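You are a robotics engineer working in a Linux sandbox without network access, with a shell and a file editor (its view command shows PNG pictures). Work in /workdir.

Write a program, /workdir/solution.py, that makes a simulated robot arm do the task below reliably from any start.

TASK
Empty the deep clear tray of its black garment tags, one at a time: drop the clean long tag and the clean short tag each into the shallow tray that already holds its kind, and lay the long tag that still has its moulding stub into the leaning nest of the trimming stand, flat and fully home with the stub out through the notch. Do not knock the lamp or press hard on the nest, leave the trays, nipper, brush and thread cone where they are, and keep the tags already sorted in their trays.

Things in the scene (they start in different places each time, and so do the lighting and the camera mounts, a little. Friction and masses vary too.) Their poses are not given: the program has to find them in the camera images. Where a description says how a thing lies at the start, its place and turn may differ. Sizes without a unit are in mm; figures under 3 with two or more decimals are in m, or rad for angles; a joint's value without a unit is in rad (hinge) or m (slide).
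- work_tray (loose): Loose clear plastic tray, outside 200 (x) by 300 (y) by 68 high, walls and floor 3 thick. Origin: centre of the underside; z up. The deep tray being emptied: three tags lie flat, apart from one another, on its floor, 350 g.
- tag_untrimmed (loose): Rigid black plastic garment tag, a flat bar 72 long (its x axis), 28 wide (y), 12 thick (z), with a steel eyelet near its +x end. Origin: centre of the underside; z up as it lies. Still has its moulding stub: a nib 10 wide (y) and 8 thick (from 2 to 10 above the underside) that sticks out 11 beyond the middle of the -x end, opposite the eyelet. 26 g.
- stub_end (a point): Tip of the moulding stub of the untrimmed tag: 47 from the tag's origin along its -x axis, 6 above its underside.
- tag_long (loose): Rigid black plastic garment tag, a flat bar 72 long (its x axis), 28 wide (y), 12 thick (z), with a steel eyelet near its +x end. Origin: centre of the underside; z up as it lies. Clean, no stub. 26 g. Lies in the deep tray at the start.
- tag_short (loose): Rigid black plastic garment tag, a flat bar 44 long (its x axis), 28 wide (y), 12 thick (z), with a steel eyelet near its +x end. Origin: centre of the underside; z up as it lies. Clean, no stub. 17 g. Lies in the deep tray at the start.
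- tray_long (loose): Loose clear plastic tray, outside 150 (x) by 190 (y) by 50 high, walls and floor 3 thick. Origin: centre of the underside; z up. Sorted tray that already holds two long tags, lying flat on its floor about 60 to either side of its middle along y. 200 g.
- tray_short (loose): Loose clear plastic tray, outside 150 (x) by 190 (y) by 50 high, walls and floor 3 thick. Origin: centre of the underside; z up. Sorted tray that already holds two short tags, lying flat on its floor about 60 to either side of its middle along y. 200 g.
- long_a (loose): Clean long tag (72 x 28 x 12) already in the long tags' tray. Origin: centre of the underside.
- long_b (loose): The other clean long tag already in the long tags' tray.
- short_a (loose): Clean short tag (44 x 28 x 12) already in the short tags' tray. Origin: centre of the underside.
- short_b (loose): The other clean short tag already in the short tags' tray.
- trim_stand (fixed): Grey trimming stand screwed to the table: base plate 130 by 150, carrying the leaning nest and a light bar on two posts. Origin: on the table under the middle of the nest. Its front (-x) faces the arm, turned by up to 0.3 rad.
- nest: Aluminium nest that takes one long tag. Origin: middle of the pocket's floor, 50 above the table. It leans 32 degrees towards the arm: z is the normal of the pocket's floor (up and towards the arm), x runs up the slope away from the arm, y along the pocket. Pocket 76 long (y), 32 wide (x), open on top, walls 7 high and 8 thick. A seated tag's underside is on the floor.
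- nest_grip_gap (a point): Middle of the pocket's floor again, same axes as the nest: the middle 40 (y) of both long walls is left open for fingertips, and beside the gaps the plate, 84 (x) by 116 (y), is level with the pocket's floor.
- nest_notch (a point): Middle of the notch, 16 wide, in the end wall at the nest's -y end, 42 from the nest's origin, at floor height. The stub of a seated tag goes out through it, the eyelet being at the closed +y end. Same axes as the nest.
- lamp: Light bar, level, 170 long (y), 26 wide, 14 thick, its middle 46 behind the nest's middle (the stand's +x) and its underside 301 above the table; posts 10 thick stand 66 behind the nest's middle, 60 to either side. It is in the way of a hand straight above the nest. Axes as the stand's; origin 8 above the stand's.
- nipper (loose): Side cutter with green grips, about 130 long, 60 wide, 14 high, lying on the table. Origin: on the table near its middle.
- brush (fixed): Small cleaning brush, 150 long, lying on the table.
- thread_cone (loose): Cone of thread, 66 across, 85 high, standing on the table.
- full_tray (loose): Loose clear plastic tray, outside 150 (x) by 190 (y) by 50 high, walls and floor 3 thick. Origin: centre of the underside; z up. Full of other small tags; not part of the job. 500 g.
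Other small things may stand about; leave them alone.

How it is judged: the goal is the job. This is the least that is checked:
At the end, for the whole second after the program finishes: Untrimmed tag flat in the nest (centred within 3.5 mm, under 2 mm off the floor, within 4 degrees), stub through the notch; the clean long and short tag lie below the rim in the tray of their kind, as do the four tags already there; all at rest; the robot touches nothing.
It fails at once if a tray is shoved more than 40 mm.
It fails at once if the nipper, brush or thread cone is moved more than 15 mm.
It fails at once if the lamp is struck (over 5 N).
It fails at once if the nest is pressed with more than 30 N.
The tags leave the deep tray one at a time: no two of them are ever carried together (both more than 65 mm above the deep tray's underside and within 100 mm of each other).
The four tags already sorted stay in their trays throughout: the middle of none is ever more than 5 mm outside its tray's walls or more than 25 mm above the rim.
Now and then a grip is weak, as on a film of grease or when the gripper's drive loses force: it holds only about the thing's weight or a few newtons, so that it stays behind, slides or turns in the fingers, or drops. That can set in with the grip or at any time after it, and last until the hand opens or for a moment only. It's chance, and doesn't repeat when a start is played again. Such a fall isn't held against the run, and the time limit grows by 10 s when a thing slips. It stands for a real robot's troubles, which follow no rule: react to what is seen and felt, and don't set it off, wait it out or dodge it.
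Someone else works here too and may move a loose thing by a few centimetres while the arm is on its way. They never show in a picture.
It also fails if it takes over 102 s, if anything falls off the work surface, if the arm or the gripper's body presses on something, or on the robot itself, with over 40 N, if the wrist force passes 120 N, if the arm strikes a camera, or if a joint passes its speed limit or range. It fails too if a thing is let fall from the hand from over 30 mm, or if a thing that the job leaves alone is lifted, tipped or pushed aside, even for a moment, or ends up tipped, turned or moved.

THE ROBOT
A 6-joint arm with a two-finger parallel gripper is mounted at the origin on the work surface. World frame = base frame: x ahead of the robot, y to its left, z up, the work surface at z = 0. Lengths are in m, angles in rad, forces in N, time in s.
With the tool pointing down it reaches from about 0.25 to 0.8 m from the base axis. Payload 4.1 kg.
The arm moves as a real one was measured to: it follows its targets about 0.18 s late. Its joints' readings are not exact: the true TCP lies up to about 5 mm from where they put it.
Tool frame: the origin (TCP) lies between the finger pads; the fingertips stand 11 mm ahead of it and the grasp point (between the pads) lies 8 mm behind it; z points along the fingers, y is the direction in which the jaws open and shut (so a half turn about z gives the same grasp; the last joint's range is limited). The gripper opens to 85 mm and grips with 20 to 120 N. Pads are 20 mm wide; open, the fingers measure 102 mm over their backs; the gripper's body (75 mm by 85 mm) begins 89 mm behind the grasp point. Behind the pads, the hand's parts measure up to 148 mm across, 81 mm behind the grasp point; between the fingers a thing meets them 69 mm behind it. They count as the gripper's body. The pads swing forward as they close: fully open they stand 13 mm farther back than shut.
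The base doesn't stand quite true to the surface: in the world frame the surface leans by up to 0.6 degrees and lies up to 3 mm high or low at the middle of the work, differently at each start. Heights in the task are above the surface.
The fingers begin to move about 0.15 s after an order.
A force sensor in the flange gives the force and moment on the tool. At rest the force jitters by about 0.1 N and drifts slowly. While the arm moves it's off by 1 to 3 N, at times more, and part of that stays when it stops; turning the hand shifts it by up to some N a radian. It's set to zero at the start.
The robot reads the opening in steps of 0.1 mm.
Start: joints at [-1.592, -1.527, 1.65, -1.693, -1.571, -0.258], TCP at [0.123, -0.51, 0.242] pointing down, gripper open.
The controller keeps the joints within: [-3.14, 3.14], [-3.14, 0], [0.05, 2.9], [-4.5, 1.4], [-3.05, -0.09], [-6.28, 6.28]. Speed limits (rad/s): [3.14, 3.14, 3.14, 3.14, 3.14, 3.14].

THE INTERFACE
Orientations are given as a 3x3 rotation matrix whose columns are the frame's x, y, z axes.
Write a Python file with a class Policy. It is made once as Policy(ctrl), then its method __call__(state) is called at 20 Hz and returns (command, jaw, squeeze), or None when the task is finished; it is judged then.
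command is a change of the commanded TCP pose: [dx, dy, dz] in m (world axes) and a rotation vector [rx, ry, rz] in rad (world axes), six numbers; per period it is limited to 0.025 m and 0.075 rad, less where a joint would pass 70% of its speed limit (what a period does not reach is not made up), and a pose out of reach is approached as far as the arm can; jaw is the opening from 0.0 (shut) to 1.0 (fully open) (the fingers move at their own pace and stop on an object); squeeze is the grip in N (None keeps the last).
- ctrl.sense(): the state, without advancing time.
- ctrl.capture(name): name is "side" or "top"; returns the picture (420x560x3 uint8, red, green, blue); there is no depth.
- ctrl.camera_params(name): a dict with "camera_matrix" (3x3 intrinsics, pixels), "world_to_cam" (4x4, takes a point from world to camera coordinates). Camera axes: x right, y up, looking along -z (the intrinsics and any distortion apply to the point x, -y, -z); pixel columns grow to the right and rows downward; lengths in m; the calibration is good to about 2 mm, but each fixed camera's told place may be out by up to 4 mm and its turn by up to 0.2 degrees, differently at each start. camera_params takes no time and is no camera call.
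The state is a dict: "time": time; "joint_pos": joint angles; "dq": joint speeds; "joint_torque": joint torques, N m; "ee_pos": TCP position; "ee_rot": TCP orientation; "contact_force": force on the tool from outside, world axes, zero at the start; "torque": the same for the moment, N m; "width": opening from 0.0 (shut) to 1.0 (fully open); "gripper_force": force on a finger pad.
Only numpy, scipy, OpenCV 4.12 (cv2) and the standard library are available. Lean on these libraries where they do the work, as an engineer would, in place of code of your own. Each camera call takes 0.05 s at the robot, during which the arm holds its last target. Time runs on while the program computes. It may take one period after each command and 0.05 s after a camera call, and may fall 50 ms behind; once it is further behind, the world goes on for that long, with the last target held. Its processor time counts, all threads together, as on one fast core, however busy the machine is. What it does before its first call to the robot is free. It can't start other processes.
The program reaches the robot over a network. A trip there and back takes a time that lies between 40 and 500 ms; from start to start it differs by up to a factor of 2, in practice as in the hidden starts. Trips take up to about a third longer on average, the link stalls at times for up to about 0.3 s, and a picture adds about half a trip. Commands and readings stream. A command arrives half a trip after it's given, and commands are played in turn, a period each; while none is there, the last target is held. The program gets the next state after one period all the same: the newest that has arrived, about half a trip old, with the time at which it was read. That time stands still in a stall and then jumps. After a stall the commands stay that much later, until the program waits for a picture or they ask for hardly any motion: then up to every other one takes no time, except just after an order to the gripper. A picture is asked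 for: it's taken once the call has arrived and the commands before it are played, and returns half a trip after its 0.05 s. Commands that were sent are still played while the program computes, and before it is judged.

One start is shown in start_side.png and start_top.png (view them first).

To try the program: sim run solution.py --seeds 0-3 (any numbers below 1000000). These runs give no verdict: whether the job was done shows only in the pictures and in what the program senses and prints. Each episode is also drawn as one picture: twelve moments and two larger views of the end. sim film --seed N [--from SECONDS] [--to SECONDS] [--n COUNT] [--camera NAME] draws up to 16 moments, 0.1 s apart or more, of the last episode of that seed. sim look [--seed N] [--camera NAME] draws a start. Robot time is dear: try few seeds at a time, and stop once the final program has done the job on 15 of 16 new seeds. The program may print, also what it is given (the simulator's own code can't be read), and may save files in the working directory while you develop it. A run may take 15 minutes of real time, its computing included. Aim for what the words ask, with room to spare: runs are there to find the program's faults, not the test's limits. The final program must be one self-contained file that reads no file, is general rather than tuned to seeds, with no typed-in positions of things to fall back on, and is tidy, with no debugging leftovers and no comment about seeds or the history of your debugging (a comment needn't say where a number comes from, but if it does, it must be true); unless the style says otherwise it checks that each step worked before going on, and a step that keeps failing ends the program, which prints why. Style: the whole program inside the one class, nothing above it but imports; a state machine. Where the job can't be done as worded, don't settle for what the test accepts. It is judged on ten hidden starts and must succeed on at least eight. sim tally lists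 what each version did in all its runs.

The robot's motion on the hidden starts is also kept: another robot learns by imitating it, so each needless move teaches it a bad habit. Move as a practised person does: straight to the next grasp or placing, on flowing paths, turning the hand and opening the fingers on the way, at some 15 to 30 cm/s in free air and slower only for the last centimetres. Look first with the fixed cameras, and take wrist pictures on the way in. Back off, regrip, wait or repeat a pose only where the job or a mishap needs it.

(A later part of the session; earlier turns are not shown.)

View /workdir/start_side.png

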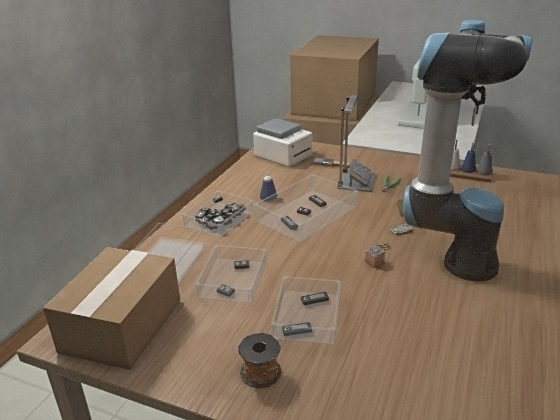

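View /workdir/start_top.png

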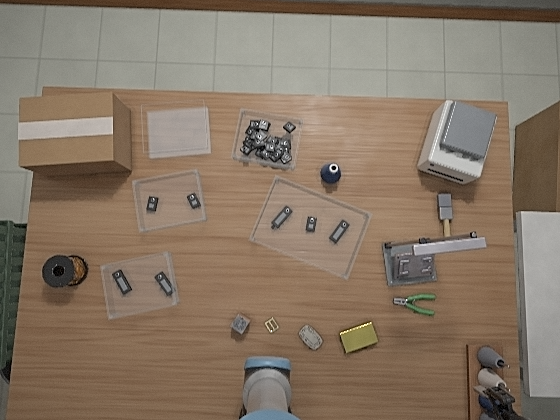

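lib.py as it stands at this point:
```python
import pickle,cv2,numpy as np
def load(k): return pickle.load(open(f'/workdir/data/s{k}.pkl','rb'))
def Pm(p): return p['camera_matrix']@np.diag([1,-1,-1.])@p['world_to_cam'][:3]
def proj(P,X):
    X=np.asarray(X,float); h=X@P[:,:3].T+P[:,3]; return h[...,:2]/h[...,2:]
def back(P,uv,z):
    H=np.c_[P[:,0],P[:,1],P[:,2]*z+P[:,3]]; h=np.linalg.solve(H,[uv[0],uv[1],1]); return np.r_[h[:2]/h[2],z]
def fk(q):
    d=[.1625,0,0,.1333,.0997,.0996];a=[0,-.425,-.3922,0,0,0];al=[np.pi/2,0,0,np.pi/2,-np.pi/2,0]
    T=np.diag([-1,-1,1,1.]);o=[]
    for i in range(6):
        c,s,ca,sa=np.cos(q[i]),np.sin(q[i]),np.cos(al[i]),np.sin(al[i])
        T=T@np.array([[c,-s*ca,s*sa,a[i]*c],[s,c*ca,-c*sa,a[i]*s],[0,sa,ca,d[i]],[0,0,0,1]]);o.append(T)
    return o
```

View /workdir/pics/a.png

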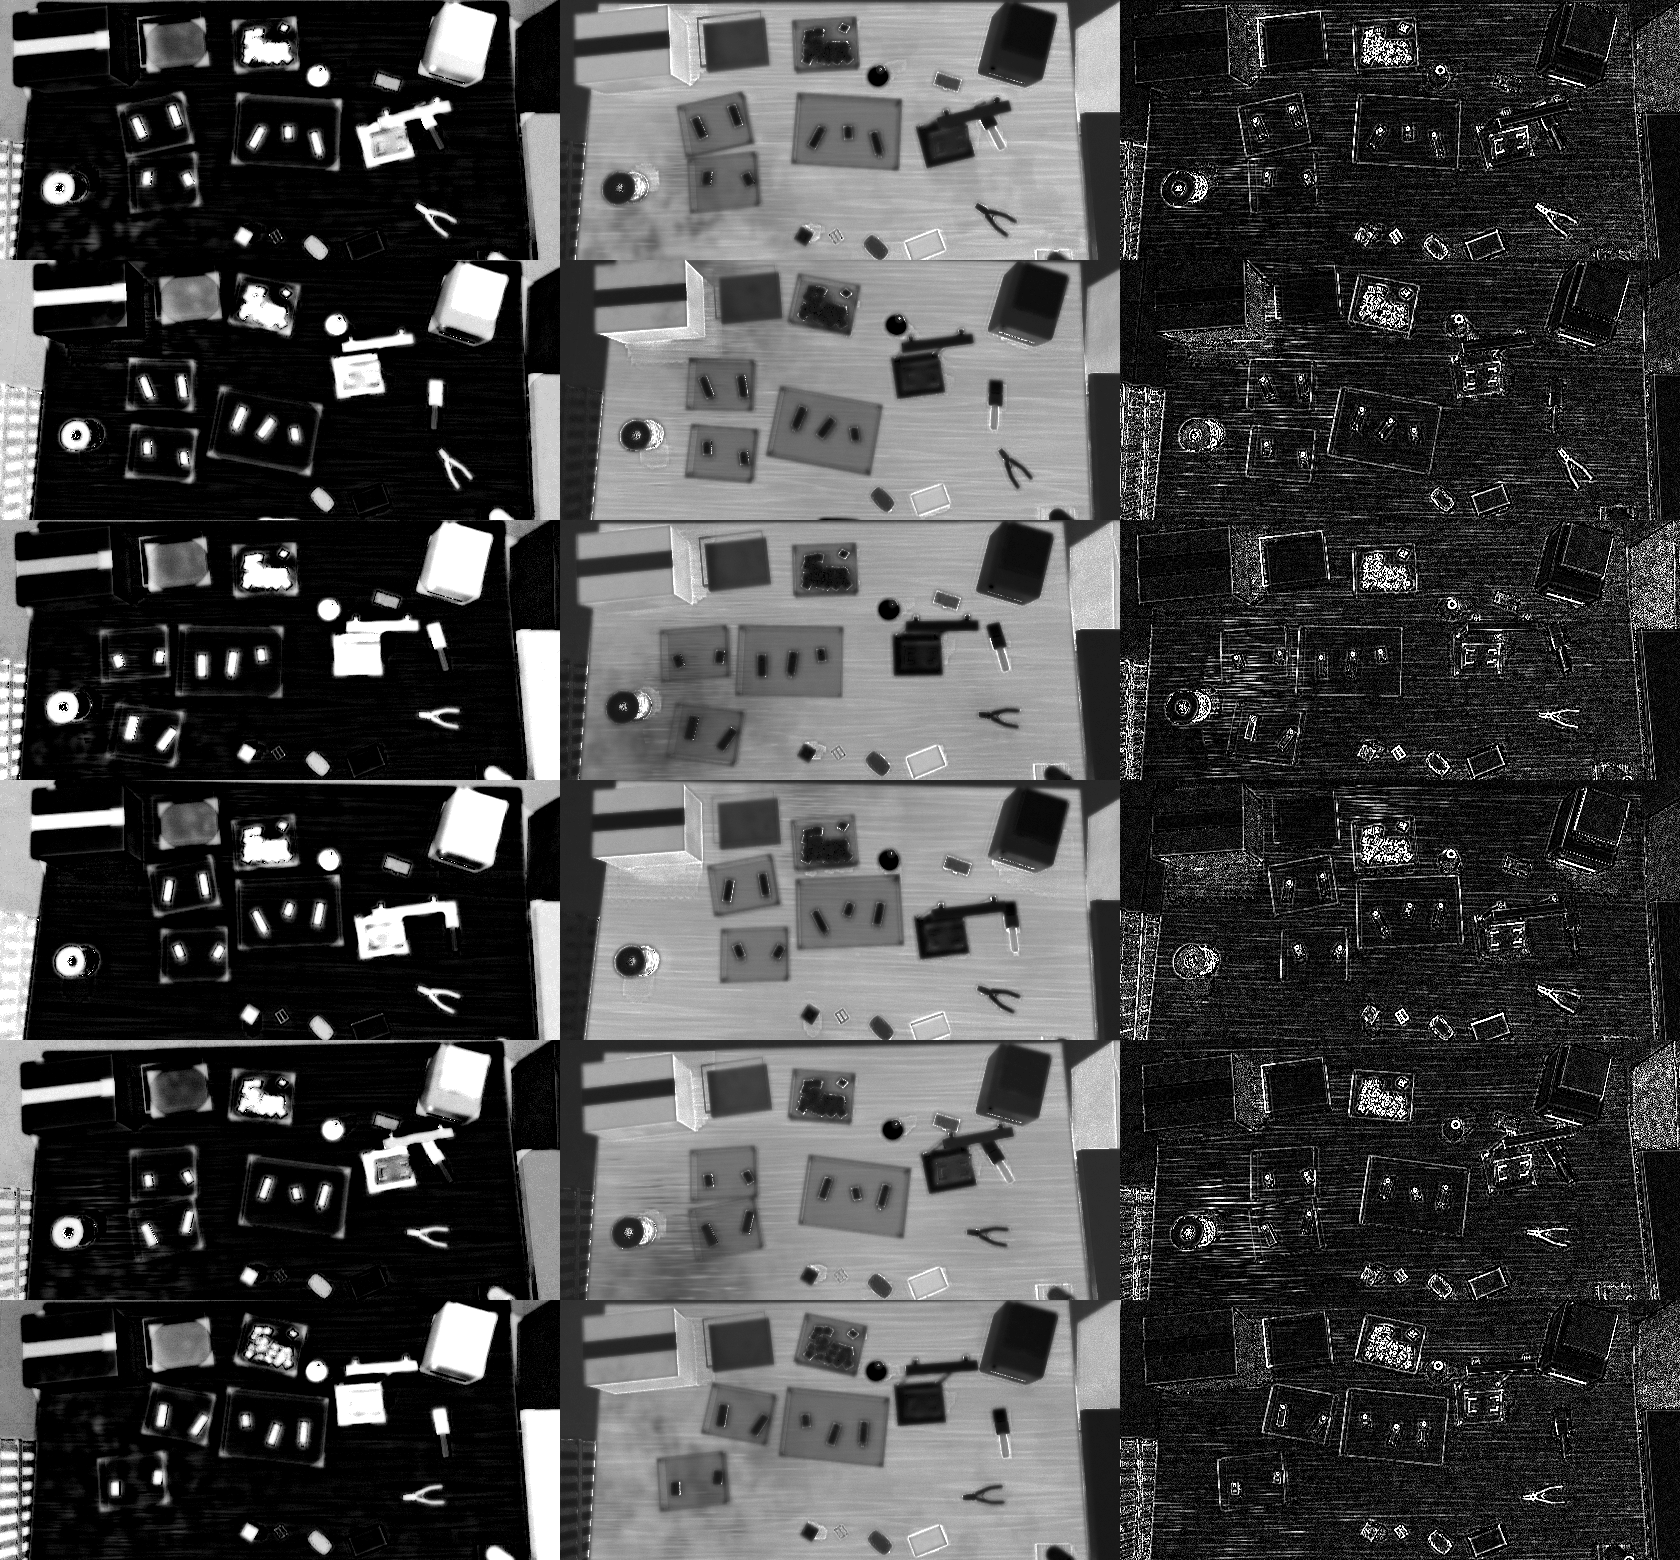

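```bash
cd /workdir; cat > vis.py <<'E'
from types import SimpleNamespace
import cv2
import numpy as np
from scipy import ndimage, optimize
from scipy.spatial.transform import Rotation

class Vis:
    DEEP = (0.200, 0.300, 0.068)
    SHALLOW = (0.150, 0.190, 0.050)
    LENGTH = {"short": 0.044, "long": 0.072, "untrimmed": 0.072}
    LEAN = np.radians(32)

    def _view(self, img, params):
        img = img.astype(np.float32)
        P = params["camera_matrix"] @ np.diag([1.0, -1.0, -1.0]) @ params["world_to_cam"][:3]
        soft = cv2.GaussianBlur(img, (0, 0), 0.6)
        warm = (soft[..., 0] - soft[..., 2]) / (soft.sum(2) + 30)
        return SimpleNamespace(img=soft, warm=warm, P=P, eye=np.linalg.inv(params["world_to_cam"])[:3, 3])

    @staticmethod
    def _rz(yaw):
        c, s = np.cos(yaw), np.sin(yaw)
        return np.array([[c, -s, 0], [s, c, 0], [0, 0, 1]])

    @staticmethod
    def _project(view, points):
        h = points @ view.P[:, :3].T + view.P[:, 3]
        return h[..., :2] / h[..., 2:]

    @staticmethod
    def _on_plane(view, pixels, z):
        H = np.c_[view.P[:, :2], view.P[:, 2] * z + view.P[:, 3]]
        return cv2.perspectiveTransform(np.reshape(pixels, (-1, 1, 2)).astype(float), np.linalg.inv(H))[:, 0]

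    def _plan_view(self, view, image, z, yaw, res=0.005, n=240, centre=(0.45, 0.0)):
        """Resample onto a level square grid turned by yaw; rows run along x, columns along y."""
        A = np.eye(3)
        A[:2, :2] = self._rz(yaw)[:2, 1::-1] * res
        A[:2, 2] = centre - A[:2, :2] @ np.full(2, n / 2)
        H = view.P @ np.array([A[0], A[1], [0, 0, z], [0, 0, 1]])
        return cv2.warpPerspective(image, H, (n, n), flags=cv2.INTER_LINEAR | cv2.WARP_INVERSE_MAP,
                                   borderMode=cv2.BORDER_REPLICATE), A

    def _rectangles(self, view, parts, yaws, count):
        """Poses at which pale rectangles (x offset, x size, y size, height) stand out from the wood."""
        found = []
        for yaw in yaws:
            score = 0
            for x0, sx, sy, z in parts:
                plan, A = self._plan_view(view, view.warm, z, yaw)
                plan = cv2.GaussianBlur(plan, (0, 0), 1.5)
                for axis, mid, half, length in ((0, x0, sx / 2, sy), (1, 0, sy / 2, sx)):
                    slope = np.clip(cv2.Sobel(plan, -1, axis, 1 - axis) / 0.08, -1, 1)
                    span = int(length / 0.005) | 1
                    slope = cv2.blur(slope, (1, span) if axis else (span, 1))
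                    for sign in (-1, 1):
                        shift = (x0, sign * half) if axis else (x0 + sign * half, 0)
                        side = np.roll(sign * slope, [-round(s / 0.005) for s in shift], (0, 1))
                        score = score + np.sqrt(np.maximum(side, 0)) * (length > 0.05)
            for _ in range(count):
                _, best, _, (col, row) = cv2.minMaxLoc(score)
                found.append((best, np.r_[(A @ [col, row, 1])[:2], yaw]))
                cv2.circle(score, (col, row), 16, 0, -1)
        poses = []
        for _, pose in sorted(found, key=lambda f: -f[0]):
            if all(np.linalg.norm(pose[:2] - p[:2]) > 0.08 for p in poses):
                poses.append(pose)
        return poses[:count]

    def _fit_tray(self, view, pose, size, reach=0.012):
        """Refine a tray's (x, y, yaw) on its outline; also returns the outline's strength, 0 to 1."""
        eye = (view.eye[:2] - pose[:2]) @ self._rz(pose[2])[:2, :2]
        rim, out = [], []
        for normal in np.array([[1, 0], [-1, 0], [0, 1], [0, -1]]):
            half = np.abs(normal) @ size[:2] / 2
            z = 0.0 if eye @ normal > half else size[2]
            for t in np.linspace(-0.42, 0.42, 14):
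                rim.append(np.r_[(normal / 2 + normal[::-1] * t) * size[:2], z])
                out.append(np.r_[normal, 0])
        pts = np.array([np.array(rim) + s * np.array(out) for s in (0.004, -0.004)])

        def strength(shifts, yaw):
            world = pts @ self._rz(yaw).T + np.c_[shifts, np.zeros(len(shifts))][:, None, None]
            uv = self._project(view, world).astype(np.float32).reshape(len(shifts), -1, 2)
            warm = cv2.remap(view.warm, uv, None, cv2.INTER_LINEAR).reshape(len(shifts), 2, -1)
            return np.tanh((warm[:, 0] - warm[:, 1]) / 0.04).mean(1)

        for step, span, turn in ((0.004, reach, 0.03), (0.001, 0.004, 0.008)):
            grid = np.arange(-span, span + 1e-6, step)
            shifts = pose[:2] + np.stack(np.meshgrid(grid, grid), -1).reshape(-1, 2)
            turns = max(3, round(span / 0.006))
            yaws = pose[2] + turn * np.arange(-turns, turns + 1)
            scores = np.array([strength(shifts, yaw) for yaw in yaws])
            i, j = np.unravel_index(scores.argmax(), scores.shape)
            pose = np.r_[shifts[j], yaws[i]]
        return pose, scores.max()

    def _blobs(self, view):
        """Tag-sized colourless patches, as (x, y, yaw, length)."""
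        around = cv2.medianBlur(np.clip(view.warm * 1000, 40, 255).astype(np.uint8), 31) / 1000
        mask = cv2.morphologyEx((view.warm < 0.5 * around).astype(np.uint8), cv2.MORPH_OPEN, np.ones((3, 3)))
        labels, _ = ndimage.label(mask)
        blobs = []
        for i, box in enumerate(ndimage.find_objects(labels)):
            rows, cols = np.nonzero(labels[box] == i + 1)
            if 35 < len(rows) < 600:
                xy = self._on_plane(view, np.c_[cols + box[1].start, rows + box[0].start], 0.011)
                spread, axes = np.linalg.eigh(np.cov(xy.T))
                width, length = np.sqrt(12 * spread)
                if 0.010 < width < 0.055 and 0.030 < length < 0.105:
                    blobs.append(np.r_[xy.mean(0), np.arctan(axes[1, 1] / (axes[0, 1] + 1e-9)), length])
        return blobs

    def _inside(self, xy, pose, size):
        return np.all(np.abs((xy[:2] - pose[:2]) @ self._rz(pose[2])[:2, :2]) < np.array(size[:2]) / 2)
E
cat > t1.py <<'E'
from lib import *
from vis import *
import time
np.set_printoptions(precision=3,suppress=True,linewidth=200)
V=Vis();res={}
for k in range(16):
    d=load(k);t=time.time();v=V._view(d['top'][0],d['top_p']);s=V._view(d['side'][0],d['side_p'])
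    bl=V._blobs(v);yaws=np.arange(-.72,.73,.08)
    dp=V._rectangles(v,[(0,.2,.3,.06)],yaws,1)[0];dp,sc=V._fit_tray(v,dp,V.DEEP)
    ds,scs=V._fit_tray(s,dp,V.DEEP,.04)
    print(k,'deep',dp,round(sc,2),'side',ds-dp,round(scs,2),[np.r_[(b[:2]-dp[:2])@V._rz(dp[2])[:2,:2],b[2]-dp[2],b[3]] for b in bl if V._inside(b,dp,V.DEEP)])
    for p in V._rectangles(v,[(0,.15,.195,.03)],yaws,6):
        ins=[b for b in bl if V._inside(b,p,V.SHALLOW)]
        if len(ins)==2:
            p,sc=V._fit_tray(v,p,V.SHALLOW);ds,scs=V._fit_tray(s,p,V.SHALLOW,.04)
            print('    sh',p,round(sc,2),'side',ds-p,round(scs,2),[np.r_[(b[:2]-p[:2])@V._rz(p[2])[:2,:2],b[2]-p[2],b[3]] for b in ins])
    st=V._rectangles(v,[(0.01,.13,.15,.008),(.046,.026,.17,.312)],np.arange(-.48,.5,.06),1)[0]
    print('    stand',st,round(time.time()-t,2))
    res[k]=(st,[b for b in bl if V._inside(b,dp,V.DEEP)])
pickle.dump(res,open('data/coarse.pk','wb'))
E
OMP_NUM_THREADS=1 python3 t1.py
```

```text
0 deep [ 0.568 -0.04  -0.072] 0.59 side [-0.006 -0.001  0.   ] 0.48 [array([ 0.003, -0.005, -0.056,  0.035]), array([-0.02 ,  0.09 , -0.427,  0.065]), array([-0.024, -0.092,  0.294,  0.066])]
    sh [0.84  0.297 0.118] 0.76 side [-0.011  0.042 -0.038] 0.25 [array([ 0.068, -0.077,  0.558,  0.038]), array([-0.056, -0.076, -0.875,  0.037])]
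    sh [0.594 0.354 0.218] 0.69 side [-0.006 -0.01   0.   ] 0.62 [array([ 0.018, -0.059,  0.138,  0.061]), array([0.004, 0.054, 0.232, 0.061])]
    sh [0.424 0.322 0.11 ] 0.48 side [-0.004 -0.01  -0.014] 0.65 [array([ 0.017,  0.055, -0.237,  0.04 ]), array([-0.001, -0.073,  1.244,  0.041])]
    stand [ 0.534 -0.345  0.24 ] 0.47
1 deep [ 0.475 -0.053 -0.138] 0.59 side [ 0.003 -0.009  0.   ] 0.55 [array([ 0.015, -0.092,  0.193,  0.065]), array([-0.006, -0.003, -0.338,  0.068]), array([-0.009,  0.088,  0.27 ,  0.037])]
    sh [ 0.61   0.32  -0.072] 0.74 side [ 0.002 -0.011  0.008] 0.68 [array([-0.001,  0.051,  0.275,  0.063]), array([-0.   , -0.071,  0.533,  0.065])]
    sh [0.379 0.42  0.13 ] 0.62 side [ 0.004 -0.015  0.   ] 0.77 [array([ 0.003, -0.059, -0.047,  0.038]), array([-0.002,  0.05 ,  0.121,  0.036])]
    stand [ 0.469 -0.411  0.12 ] 0.39
2 deep [0.44  0.098 0.016] 0.48 side [ 0.007  0.002 -0.03 ] 0.52 [array([ 0.008, -0.095, -0.166,  0.062]), array([0.   , 0.089, 0.44 , 0.07 ]), array([ 0.01 , -0.005, -0.307,  0.032])]
    sh [0.839 0.296 0.122] 0.66 side [ 0.005  0.044 -0.03 ] 0.25 [array([ 0.068, -0.077,  0.576,  0.04 ]), array([-0.05 , -0.077, -0.743,  0.037])]
    sh [ 0.658  0.234 -0.008] 0.68 side [ 0.003 -0.004 -0.008] 0.54 [array([-0.005, -0.065, -0.438,  0.06 ]), array([-0.015,  0.06 ,  0.335,  0.064])]
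    sh [ 0.415  0.381 -0.064] 0.58 side [ 0.007 -0.006 -0.008] 0.56 [array([0.016, 0.052, 0.333, 0.038]), array([ 0.006, -0.073,  1.231,  0.04 ])]
    stand [ 0.561 -0.245 -0.12 ] 0.44
3 deep [ 0.43   0.048 -0.152] 0.53 side [ 0.004 -0.004 -0.008] 0.52 [array([ 0.022,  0.085, -0.189,  0.069]), array([ 0.007, -0.001, -0.44 ,  0.061]), array([ 0.005, -0.091,  0.35 ,  0.037])]
    sh [ 0.358  0.355 -0.058] 0.73 side [ 0.002 -0.005  0.   ] 0.63 [array([0.008, 0.052, 0.198, 0.039]), array([-0.014, -0.065,  0.397,  0.042])]
    sh [ 0.562  0.371 -0.   ] 0.59 side [ 0.002 -0.008 -0.008] 0.67 [array([-0.004, -0.062,  0.213,  0.069]), array([-0.009,  0.05 ,  0.458,  0.069])]
    stand [ 0.594 -0.234  0.12 ] 0.41
4 deep [0.434 0.08  0.13 ] 0.63 side [ 0.005 -0.001  0.008] 0.68 [array([ 0.012, -0.087,  0.367,  0.064]), array([0.022, 0.091, 0.155, 0.061]), array([ 0.021, -0.004,  0.11 ,  0.033])]
    sh [0.338 0.368 0.058] 0.7 side [ 0.004 -0.006  0.016] 0.62 [array([-0.001,  0.053,  0.255,  0.036]), array([-0.007, -0.058,  0.158,  0.039])]
    sh [0.844 0.053 0.458] 0.75 side [0.002 0.006 0.   ] 0.54 [array([-0.069, -0.082, -1.388,  0.039]), array([-0.068,  0.081, -1.794,  0.041])]
    sh [0.536 0.422 0.122] 0.78 side [ 0.003 -0.003  0.008] 0.73 [array([-0.001, -0.058, -0.306,  0.063]), array([-0.   ,  0.059,  0.082,  0.062])]
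    stand [ 0.63  -0.267 -0.18 ] 0.46
5 deep [ 0.532  0.13  -0.03 ] 0.46 side [ 0.003 -0.003 -0.008] 0.61 [array([ 0.023, -0.09 ,  0.019,  0.033]), array([-0.004, -0.002, -0.123,  0.068]), array([-0.013,  0.09 ,  0.005,  0.062])]
    sh [0.833 0.295 0.124] 0.7 side [ 0.003  0.042 -0.038] 0.28 [array([ 0.069, -0.077,  0.649,  0.041]), array([-0.053, -0.074, -0.831,  0.038])]
    sh [0.561 0.418 0.066] 0.54 side [ 0.003 -0.01   0.008] 0.63 [array([-0.014, -0.073, -1.116,  0.04 ]), array([-0.017,  0.058,  0.353,  0.035])]
    stand [ 0.535 -0.251 -0.06 ] 0.4
6 deep [0.568 0.045 0.11 ] 0.57 side [ 0.008 -0.011 -0.008] 0.53 [array([ 0.024, -0.089,  0.144,  0.058]), array([-0.019,  0.087, -0.411,  0.065]), array([-0.014,  0.001,  0.262,  0.034])]
    sh [0.347 0.309 0.218] 0.68 side [ 0.007 -0.014 -0.008] 0.7 [array([-0.016, -0.06 , -0.096,  0.067]), array([0.003, 0.054, 0.361, 0.063])]
    sh [0.531 0.399 0.438] 0.81 side [ 0.008 -0.013 -0.008] 0.64 [array([-0.004, -0.063, -0.248,  0.034]), array([0.015, 0.054, 0.481, 0.034])]
    stand [ 0.516 -0.308  0.18 ] 0.39
7 deep [ 0.563 -0.031  0.072] 0.53 side [ 0.008  0.003 -0.024] 0.29 [array([ 0.011,  0.008, -0.284,  0.037]), array([-0.006, -0.082, -0.234,  0.066]), array([-0.023,  0.097,  0.409,  0.07 ])]
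    sh [0.429 0.252 0.058] 0.64 side [ 0.012 -0.008  0.   ] 0.56 [array([0.012, 0.052, 0.402, 0.04 ]), array([ 0.007, -0.069, -0.682,  0.038])]
    sh [0.64  0.3   0.218] 0.7 side [ 0.009 -0.011 -0.008] 0.44 [array([-0.008, -0.058,  0.032,  0.069]), array([-0.005,  0.054, -0.295,  0.065])]
    stand [ 0.496 -0.307  0.18 ] 0.4
8 deep [0.602 0.052 0.196] 0.68 side [ 0.    -0.008  0.   ] 0.51 [array([0.004, 0.002, 0.356, 0.064]), array([-0.019, -0.084, -0.218,  0.067]), array([-0.016,  0.09 , -0.285,  0.035])]
    sh [ 0.561  0.357 -0.03 ] 0.73 side [ 0.    -0.01  -0.008] 0.43 [array([0.016, 0.053, 0.272, 0.037]), array([-0.017, -0.063,  0.193,  0.037])]
    sh [0.623 0.121 0.206] 0.5 side [ 0.003 -0.013 -0.03 ] 0.36 [array([-0.03 , -0.062,  0.346,  0.064]), array([-0.05 ,  0.027, -0.295,  0.035])]
    stand [ 0.668 -0.213 -0.06 ] 0.43
9 deep [ 0.5   -0.062 -0.16 ] 0.51 side [-0.003  0.02   0.024] 0.56 [array([ 0.014,  0.099, -0.214,  0.062]), array([ 0.015, -0.082, -0.163,  0.065]), array([0.011, 0.003, 0.208, 0.032])]
    sh [0.835 0.307 0.116] 0.62 side [-0.014  0.044 -0.234] 0.2 [array([ 0.069, -0.088,  0.545,  0.037]), array([-0.05 , -0.087, -0.74 ,  0.037])]
    stand [ 0.561 -0.349  0.24 ] 0.32
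10 deep [ 0.499 -0.062 -0.226] 0.51 side [-0.001  0.01   0.008] 0.56 [array([ 0.015,  0.095, -0.327,  0.065]), array([ 0.013,  0.002, -0.248,  0.062]), array([ 0.014, -0.082,  0.019,  0.035])]
    sh [ 0.59   0.335 -0.042] 0.63 side [-0.001 -0.002 -0.008] 0.51 [array([-0.012,  0.053,  0.049,  0.06 ]), array([-0.008, -0.063,  0.176,  0.061])]
    sh [0.409 0.389 0.11 ] 0.56 side [-0.001 -0.007  0.008] 0.55 [array([-0.01 , -0.074, -0.868,  0.039]), array([-0.007,  0.058,  0.254,  0.035])]
    stand [ 0.43 -0.45  0.  ] 0.41
11 deep [ 0.565 -0.065 -0.488] 0.72 side [ 0.008 -0.     0.016] 0.43 [array([-0.014,  0.092, -0.107,  0.034]), array([-0.001,  0.003,  0.172,  0.067]), array([-0.011, -0.092,  0.466,  0.064])]
    sh [0.555 0.266 0.24 ] 0.91 side [ 0.01  -0.     0.008] 0.69 [array([-0.003, -0.067, -0.307,  0.032]), array([ 0.015,  0.054, -0.282,  0.033])]
    stand [ 0.419 -0.366  0.12 ] 0.34
12 deep [ 0.456 -0.058 -0.03 ] 0.53 side [ 0.017 -0.008  0.008] 0.29 [array([0.026, 0.001, 0.136, 0.058]), array([ 0.028,  0.096, -0.468,  0.035]), array([-0.011, -0.087, -0.094,  0.069])]
    sh [0.8   0.05  0.168] 0.72 side [ 0.008 -0.006  0.008] 0.51 [array([-0.07 , -0.084, -1.464,  0.031]), array([-0.065,  0.09 ,  0.524,  0.031])]
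    sh [ 0.394  0.324 -0.21 ] 0.79 side [ 0.007 -0.004 -0.008] 0.22 [array([ 0.004,  0.058, -0.369,  0.034]), array([ 0.012, -0.072, -0.994,  0.046])]
    sh [ 0.581  0.287 -0.146] 0.65 side [ 0.006 -0.004  0.006] 0.37 [array([ 0.005,  0.063, -0.395,  0.063]), array([ 0.012, -0.064,  0.481,  0.067])]
    stand [ 0.476 -0.344  0.06 ] 0.48
13 deep [ 0.576 -0.    -0.118] 0.46 side [-0.003  0.004  0.008] 0.36 [array([0.013, 0.101, 0.165, 0.032]), array([-0.006, -0.082, -0.014,  0.066]), array([-0.021,  0.009, -0.226,  0.059])]
    sh [0.837 0.296 0.122] 0.63 side [-0.006  0.044 -0.006] 0.25 [array([ 0.065, -0.076,  0.441,  0.041]), array([-0.054, -0.074, -0.907,  0.038])]
    sh [ 0.62   0.301 -0.19 ] 0.52 side [-0.003 -0.01  -0.008] 0.52 [array([-0.012,  0.057,  0.052,  0.069]), array([-0.018, -0.065, -0.521,  0.07 ])]
    sh [0.423 0.436 0.11 ] 0.5 side [-0.002 -0.011 -0.008] 0.73 [array([ 0.   , -0.073, -0.528,  0.041]), array([-0.02 ,  0.063, -0.069,  0.041])]
    stand [ 0.641 -0.254  0.06 ] 0.47
14 deep [0.577 0.022 0.088] 0.56 side [ 0.008 -0.009  0.   ] 0.37 [array([ 0.014,  0.093, -0.236,  0.072]), array([ 0.006,  0.005, -0.055,  0.067]), array([ 0.009, -0.089,  0.01 ,  0.038])]
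    sh [0.321 0.356 0.11 ] 0.8 side [ 0.007 -0.005  0.008] 0.69 [array([0.014, 0.061, 0.265, 0.066]), array([-0.015, -0.056, -0.462,  0.064])]
    sh [0.569 0.38  0.202] 0.82 side [ 0.007 -0.007  0.   ] 0.51 [array([ 0.015, -0.063, -0.338,  0.041]), array([ 0.01 ,  0.061, -0.291,  0.04 ])]
    stand [ 0.548 -0.297 -0.18 ] 0.37
15 deep [ 0.558 -0.093 -0.08 ] 0.48 side [-0.004  0.003 -0.008] 0.41 [array([ 0.02 ,  0.091, -0.153,  0.058]), array([ 0.019, -0.092, -0.125,  0.064]), array([-0.015,  0.002,  0.285,  0.033])]
    sh [0.353 0.347 0.328] 0.69 side [-0.002 -0.005  0.   ] 0.45 [array([-0.004, -0.061,  0.297,  0.058]), array([-0.01 ,  0.061, -0.245,  0.056])]
    sh [0.616 0.362 0.152] 0.73 side [-0.001 -0.006 -0.008] 0.47 [array([-0.008, -0.067, -0.348,  0.032]), array([-0.021,  0.056, -0.069,  0.03 ])]
    stand [ 0.47 -0.39  0.  ] 0.43
```

```bash
cd /workdir; cat >> vis.py <<'E'

    @staticmethod
    def _solid(boxes):
        """Faces of boxes given back to front as (material, centre, size[, rotation]), in mm."""
        faces, normals, shades, owners, names = [], [], [], [], {}
        for i, (material, centre, size, *turn) in enumerate(boxes):
            R = turn[0] if turn else np.eye(3)
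            for axis in range(3):
                n, a, b = np.roll(np.eye(3), -axis, 0)
                for sign in (-1, 1):
                    quad = [sign * n + s * a + sign * t * b for s, t in ((-1, -1), (1, -1), (1, 1), (-1, 1))]
                    if np.prod(size) > 0 or (axis, sign) == (2, 1):
                        faces.append((centre + np.array(quad) * size / 2) @ R.T / 1000)
                        normals.append(R @ n * sign)
                        shades.append(names.setdefault((material, axis, sign), len(names)))
                        owners.append(i)
        return SimpleNamespace(faces=np.array(faces), normals=np.array(normals), shades=np.array(shades),
                               owners=np.array(owners), names=names)

    def _draw(self, view, solid, seen, R, t, pixels):
        """The share of each pixel that each shade covers; the last row is the background's."""
        quads = self._project(view, solid.faces[seen] @ R.T + t)
        edges = np.roll(quads, -1, 1) - quads
        inward = edges[..., ::-1] * [1, -1] / (np.linalg.norm(edges, axis=2, keepdims=True) + 1e-9)
        lines = np.dstack([inward, -(inward * quads).sum(2)]).astype(np.float32)
        step = np.clip(lines @ pixels / 1.8 + 0.5, 0, 1)
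        cover = np.maximum(step[:, 0] + step[:, 2] - 1, 0) * np.maximum(step[:, 1] + step[:, 3] - 1, 0)
        shares = np.zeros((len(solid.names) + 1, pixels.shape[1]), np.float32)
        shares[-1] = 1
        owners, shades = solid.owners[seen], solid.shades[seen]
        for owner in np.unique(owners)[::-1]:
            mine = owners == owner
            shares[shades[mine]] += cover[mine] * shares[-1]
            shares[-1] *= np.maximum(1 - cover[mine].sum(0), 0)
        return shares

    def _matcher(self, view, solid, R, t, margin=4):
        """Residuals between a picture and a solid near the pose (R, t), each shade taking its best colour."""
        world = solid.faces @ R.T + t
        seen = np.einsum("ij,ij->i", solid.normals @ R.T, view.eye - world[:, 0]) > 0.02
        mask = np.zeros(view.warm.shape, np.uint8)
        for quad in self._project(view, world[seen]):
            cv2.fillConvexPoly(mask, quad.round().astype(np.int32), 1)
        rows, cols = np.nonzero(cv2.dilate(mask, cv2.getStructuringElement(cv2.MORPH_ELLIPSE, (2 * margin + 1,) * 2)))
        pixels = np.array([cols, rows, np.ones_like(rows)], np.float32)
        colours = view.img[rows, cols]
        ramps = (pixels[:2] - pixels[:2].mean(1, keepdims=True)) / 20
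        m = SimpleNamespace(weight=np.ones(len(rows), np.float32), colours=None, cost=None, rows=rows, cols=cols)

        def residual(R, t, reweigh=False):
            shares = self._draw(view, solid, seen, R, t, pixels)
            basis = np.vstack([shares, shares[-1] * ramps])
            for _ in range(3 if reweigh else 1):
                A = (basis * m.weight).astype(float)
                m.colours = np.linalg.solve(A @ basis.T + 0.02 * np.eye(len(A)), A @ colours)
                error = colours - basis.T @ m.colours
                if reweigh:
                    size = (error ** 2).mean(1) / 10.0 ** 2
                    m.weight, m.cost = 1 / (1 + size), np.log1p(size).mean()
            m.error = error
            return (error * np.sqrt(m.weight)[:, None]).ravel()

        m.residual = residual
        return m

    @staticmethod
    def _refine(matchers, pose_of, x, steps, rounds=8):
        """Robust Gauss-Newton fit of the parameters x; steps are their scales, about a third of a pixel."""
        x = np.array(x, float)
        for _ in range(rounds):
            def residual(x, reweigh=False):
                return np.concatenate([m.residual(*pose_of(x), reweigh) for m in matchers])
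            r = residual(x, True)
            J = np.array([residual(x + d) - r for d in np.diag(steps)]).T
            move = np.clip(-1.4 * np.linalg.lstsq(J, r, rcond=None)[0], -4, 4)
            x += move * steps
            if np.abs(move).max() < 0.1:
                break
        residual(x, True)
        return x

    def _lean(self):
        return Rotation.from_rotvec([0, -self.LEAN, 0]).as_matrix()
E
cat > t2.py <<'E'
from lib import *
from vis import *
import time
np.set_printoptions(precision=4,suppress=True,linewidth=200)
V=Vis();res=pickle.load(open('data/coarse.pk','rb'))
L=V._lean();o=L.T@[0,0,50]
def nest(m,c,s): return (m,o+c,s,L)
def stand(bx=10):
  b=[('base',(bx,0,4),(130,150,8))]+[('post',(66,y,160),(9,9,304)) for y in(-60,60)]+[nest('plate',(0,0,-4),(84,116,8))]
  for y in (-33,33):
    for x in (20,-20): b.append(nest('wall',(x,y,3.5),(8,26,7)))
  b+=[nest('wall',(x,-42,3.5),(8,8,7)) for x in(12,-12)]+[nest('wall',(0,42,3.5),(32,8,7)),('lamp',(46,0,308),(26,170,14))]
  return V._solid(b)
S=stand();T=V._solid([('b',(0,0,6),(72,28,12)),('l',(-8,0,12),(40,14,0))])
acc={};
def rect(v,R,t,n=200,res=.001):
    H=v.P@np.r_[np.c_[-R[:,1]*res,-R[:,0]*res,t+(R[:,0]+R[:,1])*res*(n//2)],[[0,0,1]]]
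    return cv2.warpPerspective(v.raw,H,(n+1,n+1),flags=cv2.INTER_CUBIC|cv2.WARP_INVERSE_MAP)
for k in range(16):
    d=load(k);v=V._view(d['top'][0],d['top_p']);v.raw=d['top'][0].astype(np.float32)
    st=res[k][0];po=lambda x:(V._rz(x[2]),np.r_[x[:2],0]);t=time.time()
    m=V._matcher(v,S,*po(st));x=V._refine([m],po,st,[.001,.001,.01],12);print(k,x,x-st,m.cost,time.time()-t)
    R,t=po(x)
    acc.setdefault('base',[]).append(rect(v,R,t+[0,0,.008],800,.00025));acc.setdefault('nest',[]).append(rect(v,R@L,t+[0,0,.05],800,.00025));acc.setdefault('lamp',[]).append(rect(v,R,t+[0,0,.315],800,.00025))
    for b in res[k][1]:
        po=lambda x:(V._rz(x[2]),np.r_[x[:2],0.003])
        TT=T if b[3]>.05 else V._solid([('b',(0,0,6),(44,28,12)),('l',(-8,0,12),(14,14,0))])
        m=V._matcher(v,TT,*po(b));x=V._refine([m],po,b[:3],[.001,.001,.03],12);R,t=po(x)
        acc.setdefault('long' if b[3]>.05 else 'short',[]).append(rect(v,R,t+[0,0,.012],800,.000125))
o={k:np.median(a,0) for k,a in acc.items()}
for k in o:
    a=np.clip(o[k]*1.3,0,255).astype(np.uint8)
    for i in range(0,801,40): a[i,::8]=(255,0,0) if i!=400 else (0,255,0);a[::8,i]=(255,0,0) if i!=400 else (0,255,0)
    o[k]=a
cv2.imwrite('pics/a.png',np.vstack([np.hstack([o['base'],o['nest']]),np.hstack([o['lamp'],np.hstack([o['long'][:,200:600],o['short'][:,200:601]])])])[...,::-1])
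E
OMP_NUM_THREADS=1 python3 t2.py
```

View /workdir/pics/a.png

```text
0 [ 0.531  -0.3419  0.2444] [-0.0034  0.0029  0.0044] 0.8347411415447404 0.3805243968963623
1 [ 0.4694 -0.4089  0.0364] [ 0.0001  0.0017 -0.0836] 0.8328095746128874 0.30192065238952637
2 [ 0.5601 -0.2461 -0.0914] [-0.0014 -0.001   0.0286] 0.6358299951696305 0.2878129482269287
3 [ 0.5956 -0.2336  0.1641] [0.0015 0.0009 0.0441] 0.8385622130816532 0.3053319454193115
4 [ 0.6297 -0.2663 -0.1973] [-0.0005  0.0003 -0.0173] 0.9055754934277643 0.2811398506164551
5 [ 0.5381 -0.2533 -0.0048] [ 0.0029 -0.0027  0.0552] 0.6086842253192158 0.17873883247375488
6 [ 0.5188 -0.3092  0.2264] [ 0.0026 -0.0011  0.0464] 0.6449145087455858 0.22514653205871582
7 [ 0.4941 -0.305   0.156 ] [-0.0016  0.0018 -0.024 ] 0.817078229218856 0.1934370994567871
8 [ 0.6682 -0.2155 -0.0199] [ 0.0006 -0.0021  0.0401] 1.3404451688594585 0.3281877040863037
9 [ 0.5678 -0.3484  0.1823] [ 0.0068  0.0002 -0.0577] 0.8175592186021763 0.23116207122802734
10 [ 0.4293 -0.4507 -0.0063] [-0.0007 -0.0007 -0.0063] 0.6919040973612518 0.15560388565063477
11 [ 0.4234 -0.3629  0.1257] [0.0048 0.0035 0.0057] 0.9225335017803724 0.1793372631072998
12 [ 0.4758 -0.3415  0.0589] [ 0.0001  0.0026 -0.0011] 1.086060493270725 0.25310254096984863
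13 [ 0.6405 -0.2566  0.0669] [-0.0001 -0.0025  0.0069] 0.6049107472949503 0.2253246307373047
14 [ 0.547  -0.2996 -0.1345] [-0.0013 -0.0022  0.0455] 1.0062084868687609 0.2103123664855957
15 [ 0.4742 -0.3885 -0.0532] [ 0.0042  0.0015 -0.0532] 1.1720777355611476 0.28545355796813965
```

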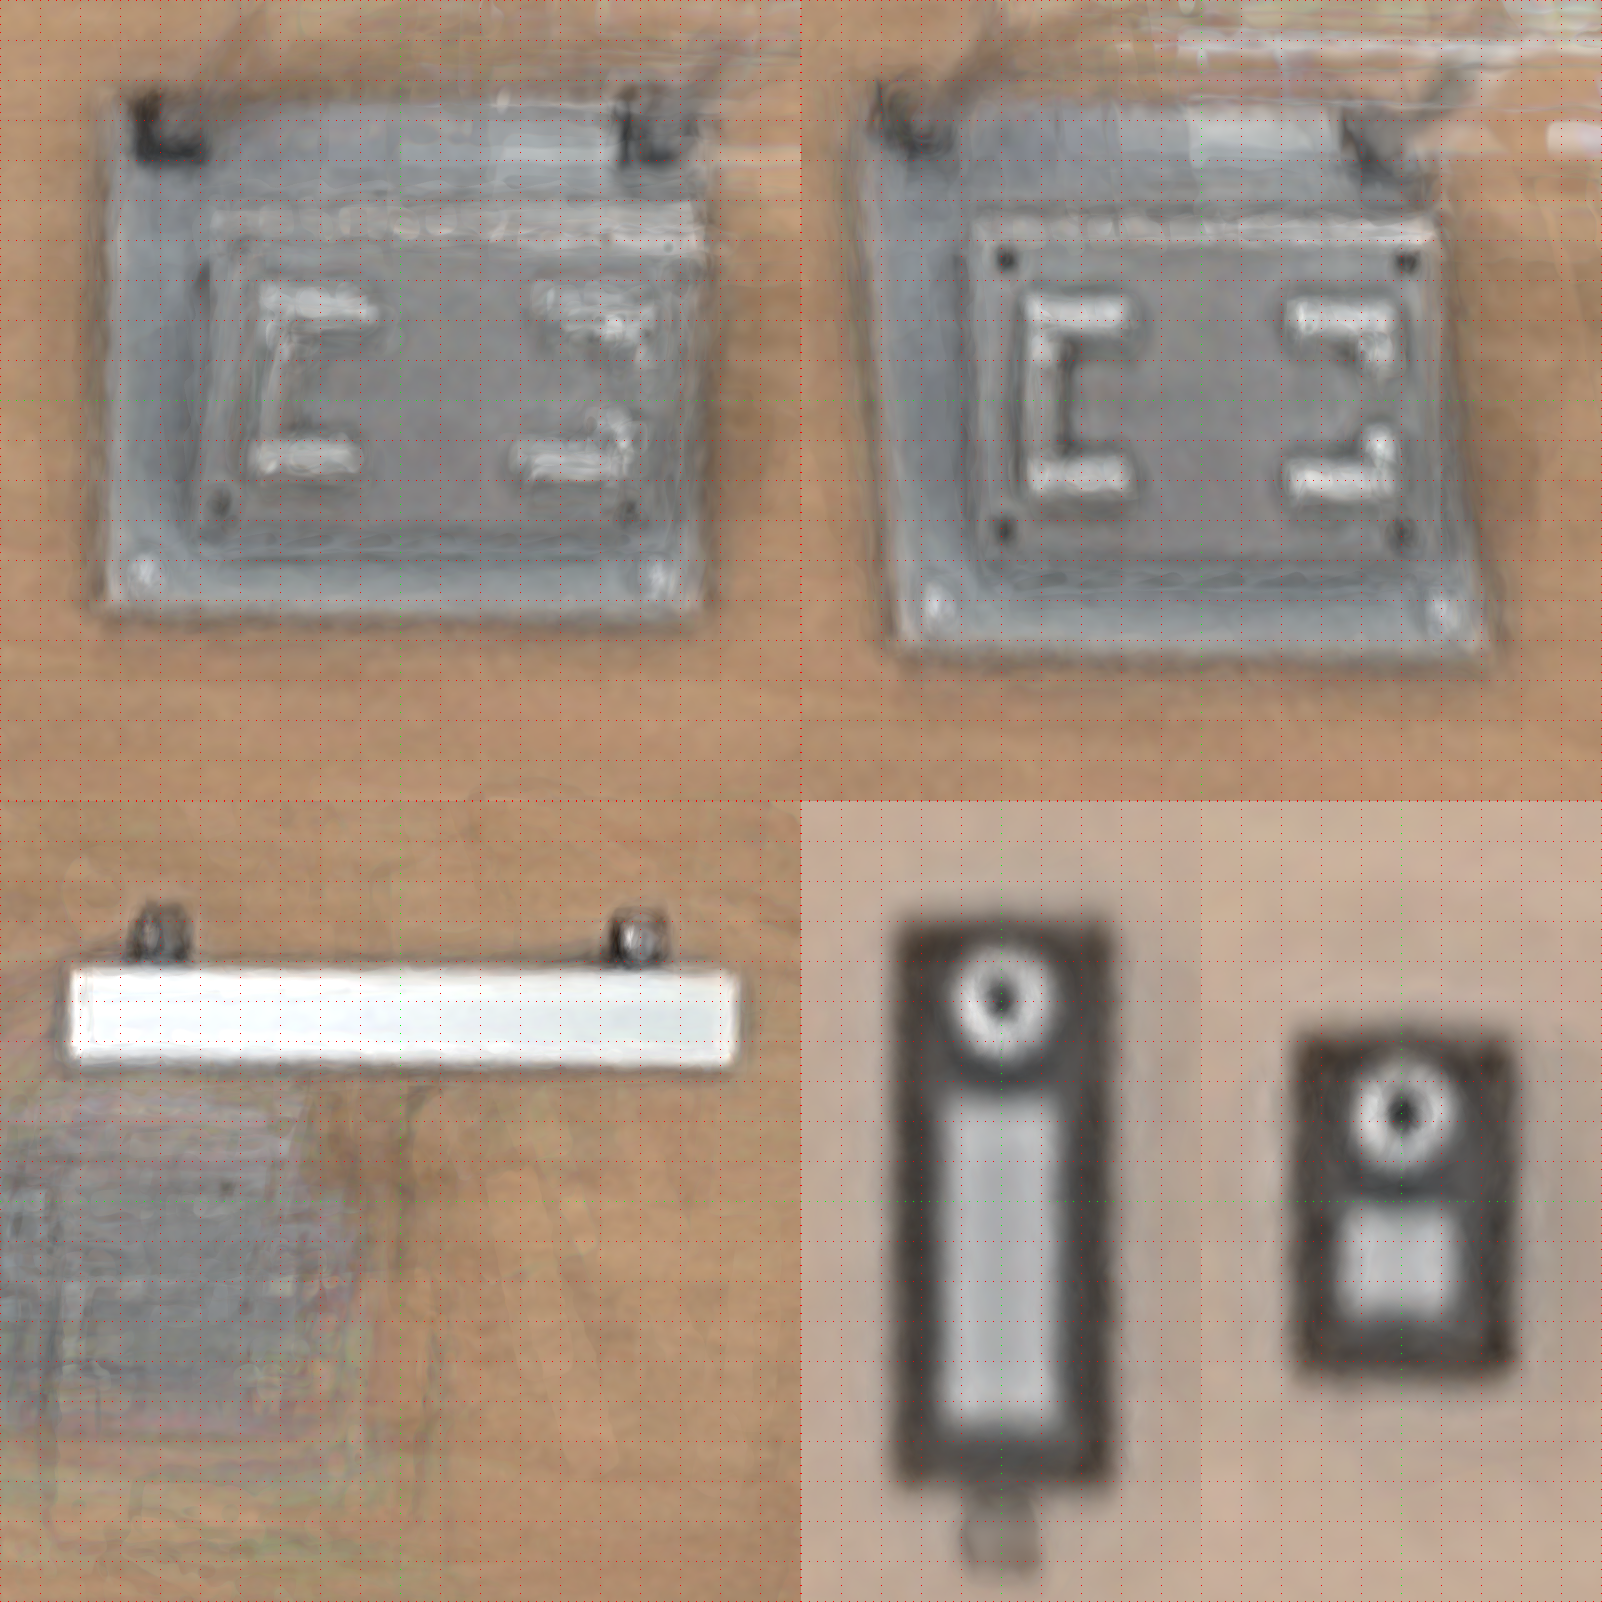

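```bash
cd /workdir; cat > exp_body.py <<'E'

class Policy(Vis):
    def __init__(s, ctrl):
        s.ctrl=ctrl; s.state=ctrl.sense(); R=s.state['ee_rot']
        s.pose=np.r_[s.state['ee_pos'],np.arctan2(R[1,0],R[0,0]),0,0]; s.jaw=.085; s.sq=30; s.log=[]; s.pics={}
        s.gen=s.run()
    def rot(s,p): return Rotation.from_rotvec([p[4],p[5],0]).as_matrix()@s._rz(p[3])@np.diag([1,-1,-1.])
    def __call__(s,st):
        s.state=st
        try: p=next(s.gen)
        except StopIteration:
            import pickle; pickle.dump((s.log,s.pics,s.info),open('/workdir/data/e_%d.pk'%round(s.info['stand'][0]*1000),'wb')); print(s.info); return None
        c=np.r_[p[:3]-s.pose[:3],Rotation.from_matrix(s.rot(p)@s.rot(s.pose).T).as_rotvec()]; s.pose=p.copy()
        s.log.append((p.copy(),s.jaw,st)); return c,s.jaw/.085,s.sq
    def shoot(s,n,tag):
        im=s.ctrl.capture(n); p=s.ctrl.camera_params(n); s.pics[tag+n]=(im,p,s.ctrl.sense(),s.pose.copy()); return s._view(im,p)
    def move(s,*legs):
        pts=[s.pose];ts=[0]
        for p,v in legs:
            p=np.array(p,float);d=p-pts[-1];ts.append(ts[-1]+max(np.linalg.norm(d[:3])/v,np.linalg.norm(d[3:])/1.1,1e-3));pts.append(p)
        t=np.arange(-8,ts[-1]/.05+9)*.05
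        path=np.array([np.interp(t,ts,c) for c in np.array(pts).T]).T
        w=np.hanning(10)[1:-1];path=np.array([np.convolve(c,w/w.sum(),'valid') for c in path.T]).T
        for p in path[1:]: yield p
    def wait(s,t):
        for _ in range(round(t/.05)): yield s.pose
    def touch(s,d,v,lim,far):
        yield from s.wait(.8); f0=s.state['contact_force'].copy()
        for _ in range(int(far/v/.05)):
            if abs((s.state['contact_force']-f0)@d)>lim: break
            yield s.pose+np.r_[d*v*.05,0,0,0]
        yield from s.wait(1)
    def run(s):
        v=s.shoot('top','0');sd=s.shoot('side','0')
        dp=s._rectangles(v,[(0,.2,.3,.06)],np.arange(-.72,.73,.08),1)[0]
        st=s._rectangles(v,[(0.01,.13,.15,.008),(.046,.026,.17,.312)],np.arange(-.48,.5,.06),1)[0]
        L=s._lean();o=L.T@[0,0,50]
        S=s._solid([('base',(10,0,4),(130,150,8)),('plate',o+(0,0,-4),(84,116,8),L),('lamp',(46,0,308),(26,170,14))])
        po=lambda x:(s._rz(x[2]),np.r_[x[:2],0.003]);st=s._refine([s._matcher(v,S,*po(st))],po,st,[.001,.001,.01],12)
        b=min(s._blobs(v),key=lambda b:np.linalg.norm(b[:2]-dp[:2]))
        T=s._solid([('b',(0,0,6),(72,28,12)),('l',(-8,0,12),(40,14,0))]);x=s._refine([s._matcher(v,T,*po(b))],po,b[:3],[.001,.001,.03],12)
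        s.info=dict(stand=st,tag=x,deep=dp);g=lambda z:[x[0],x[1],z,x[2],0,0]
        s.jaw=.046
        yield from s.move(([.28,-.2,.2,-.6,0,0],.28),(g(.09),.25));yield from s.wait(.2)
        s.shoot('side','h');s.shoot('top','h')
        yield from s.move((g(.022),.1));yield from s.touch(np.array([0,0,-1.]),.005,4,.022)
        s.shoot('side','f')
        p=s.pose.copy();p[2]=s.state['ee_pos'][2]+.0035;s.info['floor']=s.state['ee_pos'];yield from s.move((p,.05));s.jaw=0;yield from s.wait(1.2)
        s.shoot('side','g')
        Rn=s._rz(st[2])@L;n=Rn[:,2];c=np.r_[st[:2],.05];ax=-s.LEAN*Rn[:,1]
        h=lambda z:np.r_[c+n*(z+.013),st[2]+np.pi/2,ax[:2]]
        yield from s.move((g(.13),.2),(h(.1),.25),(h(.035),.12));yield from s.wait(.3)
        s.shoot('side','a');s.shoot('top','a')
        yield from s.move((h(.018),.1));yield from s.wait(.3)
        s.shoot('side','b');s.shoot('top','b')
        yield from s.touch(-n,.004,3,.026)
        s.shoot('side','c');s.shoot('top','c')
        s.jaw=.042;yield from s.wait(1)
        yield from s.move((h(.1),.1));s.shoot('side','d');s.shoot('top','d')
E
cat vis.py exp_body.py > exp.py; sim run exp.py --seeds 5; sim run exp.py --seeds 14; ls pics data
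```

```text
seed 5: ran (30.27 s, 0.15 s of it while the program computed)
  peaks (forces smoothed over 0.04 s; joint_speed as a share of its limit): {'wrist_N': 21.01, 'joint_speed': 0.52}
  printed:
    {'stand': array([ 0.53752875, -0.25154592,  0.00495242]), 'tag': array([ 0.53098208,  0.1308459 , -0.12671657]), 'deep': array([ 5.30000000e-01,  1.30000000e-01, -3.33066907e-16]), 'floor': array([0.53155066, 0.13099118, 0.00935286])}
seed 5 drawn, picture: /workdir/pics/film_17_5.png
1 run
seed 14: ran (28.36 s, 0.15 s of it while the program computed)
  peaks (forces smoothed over 0.04 s; joint_speed as a share of its limit): {'wrist_N': 25.26, 'joint_speed': 0.51}
  printed:
    {'stand': array([ 0.54687589, -0.29891038, -0.13389268]), 'tag': array([0.58465574, 0.02774123, 0.05512208]), 'deep': array([0.5783855 , 0.02534094, 0.08      ]), 'floor': array([0.58525254, 0.02766023, 0.00814798])}
seed 14 drawn, picture: /workdir/pics/film_18_14.png
1 run
data:
coarse.pk
e_538.pk
e_547.pk
map.txt
s0.pkl
s1.pkl
s10.pkl
s11.pkl
s12.pkl
s13.pkl
s14.pkl
s15.pkl
s2.pkl
s3.pkl
s4.pkl
s5.pkl
s6.pkl
s7.pkl
s8.pkl
s9.pkl

pics:
a.png
b.png
c.png
film_17_5.png
film_18_14.png
look_1.png
m0.png
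m1.png
side.png
top.png
```

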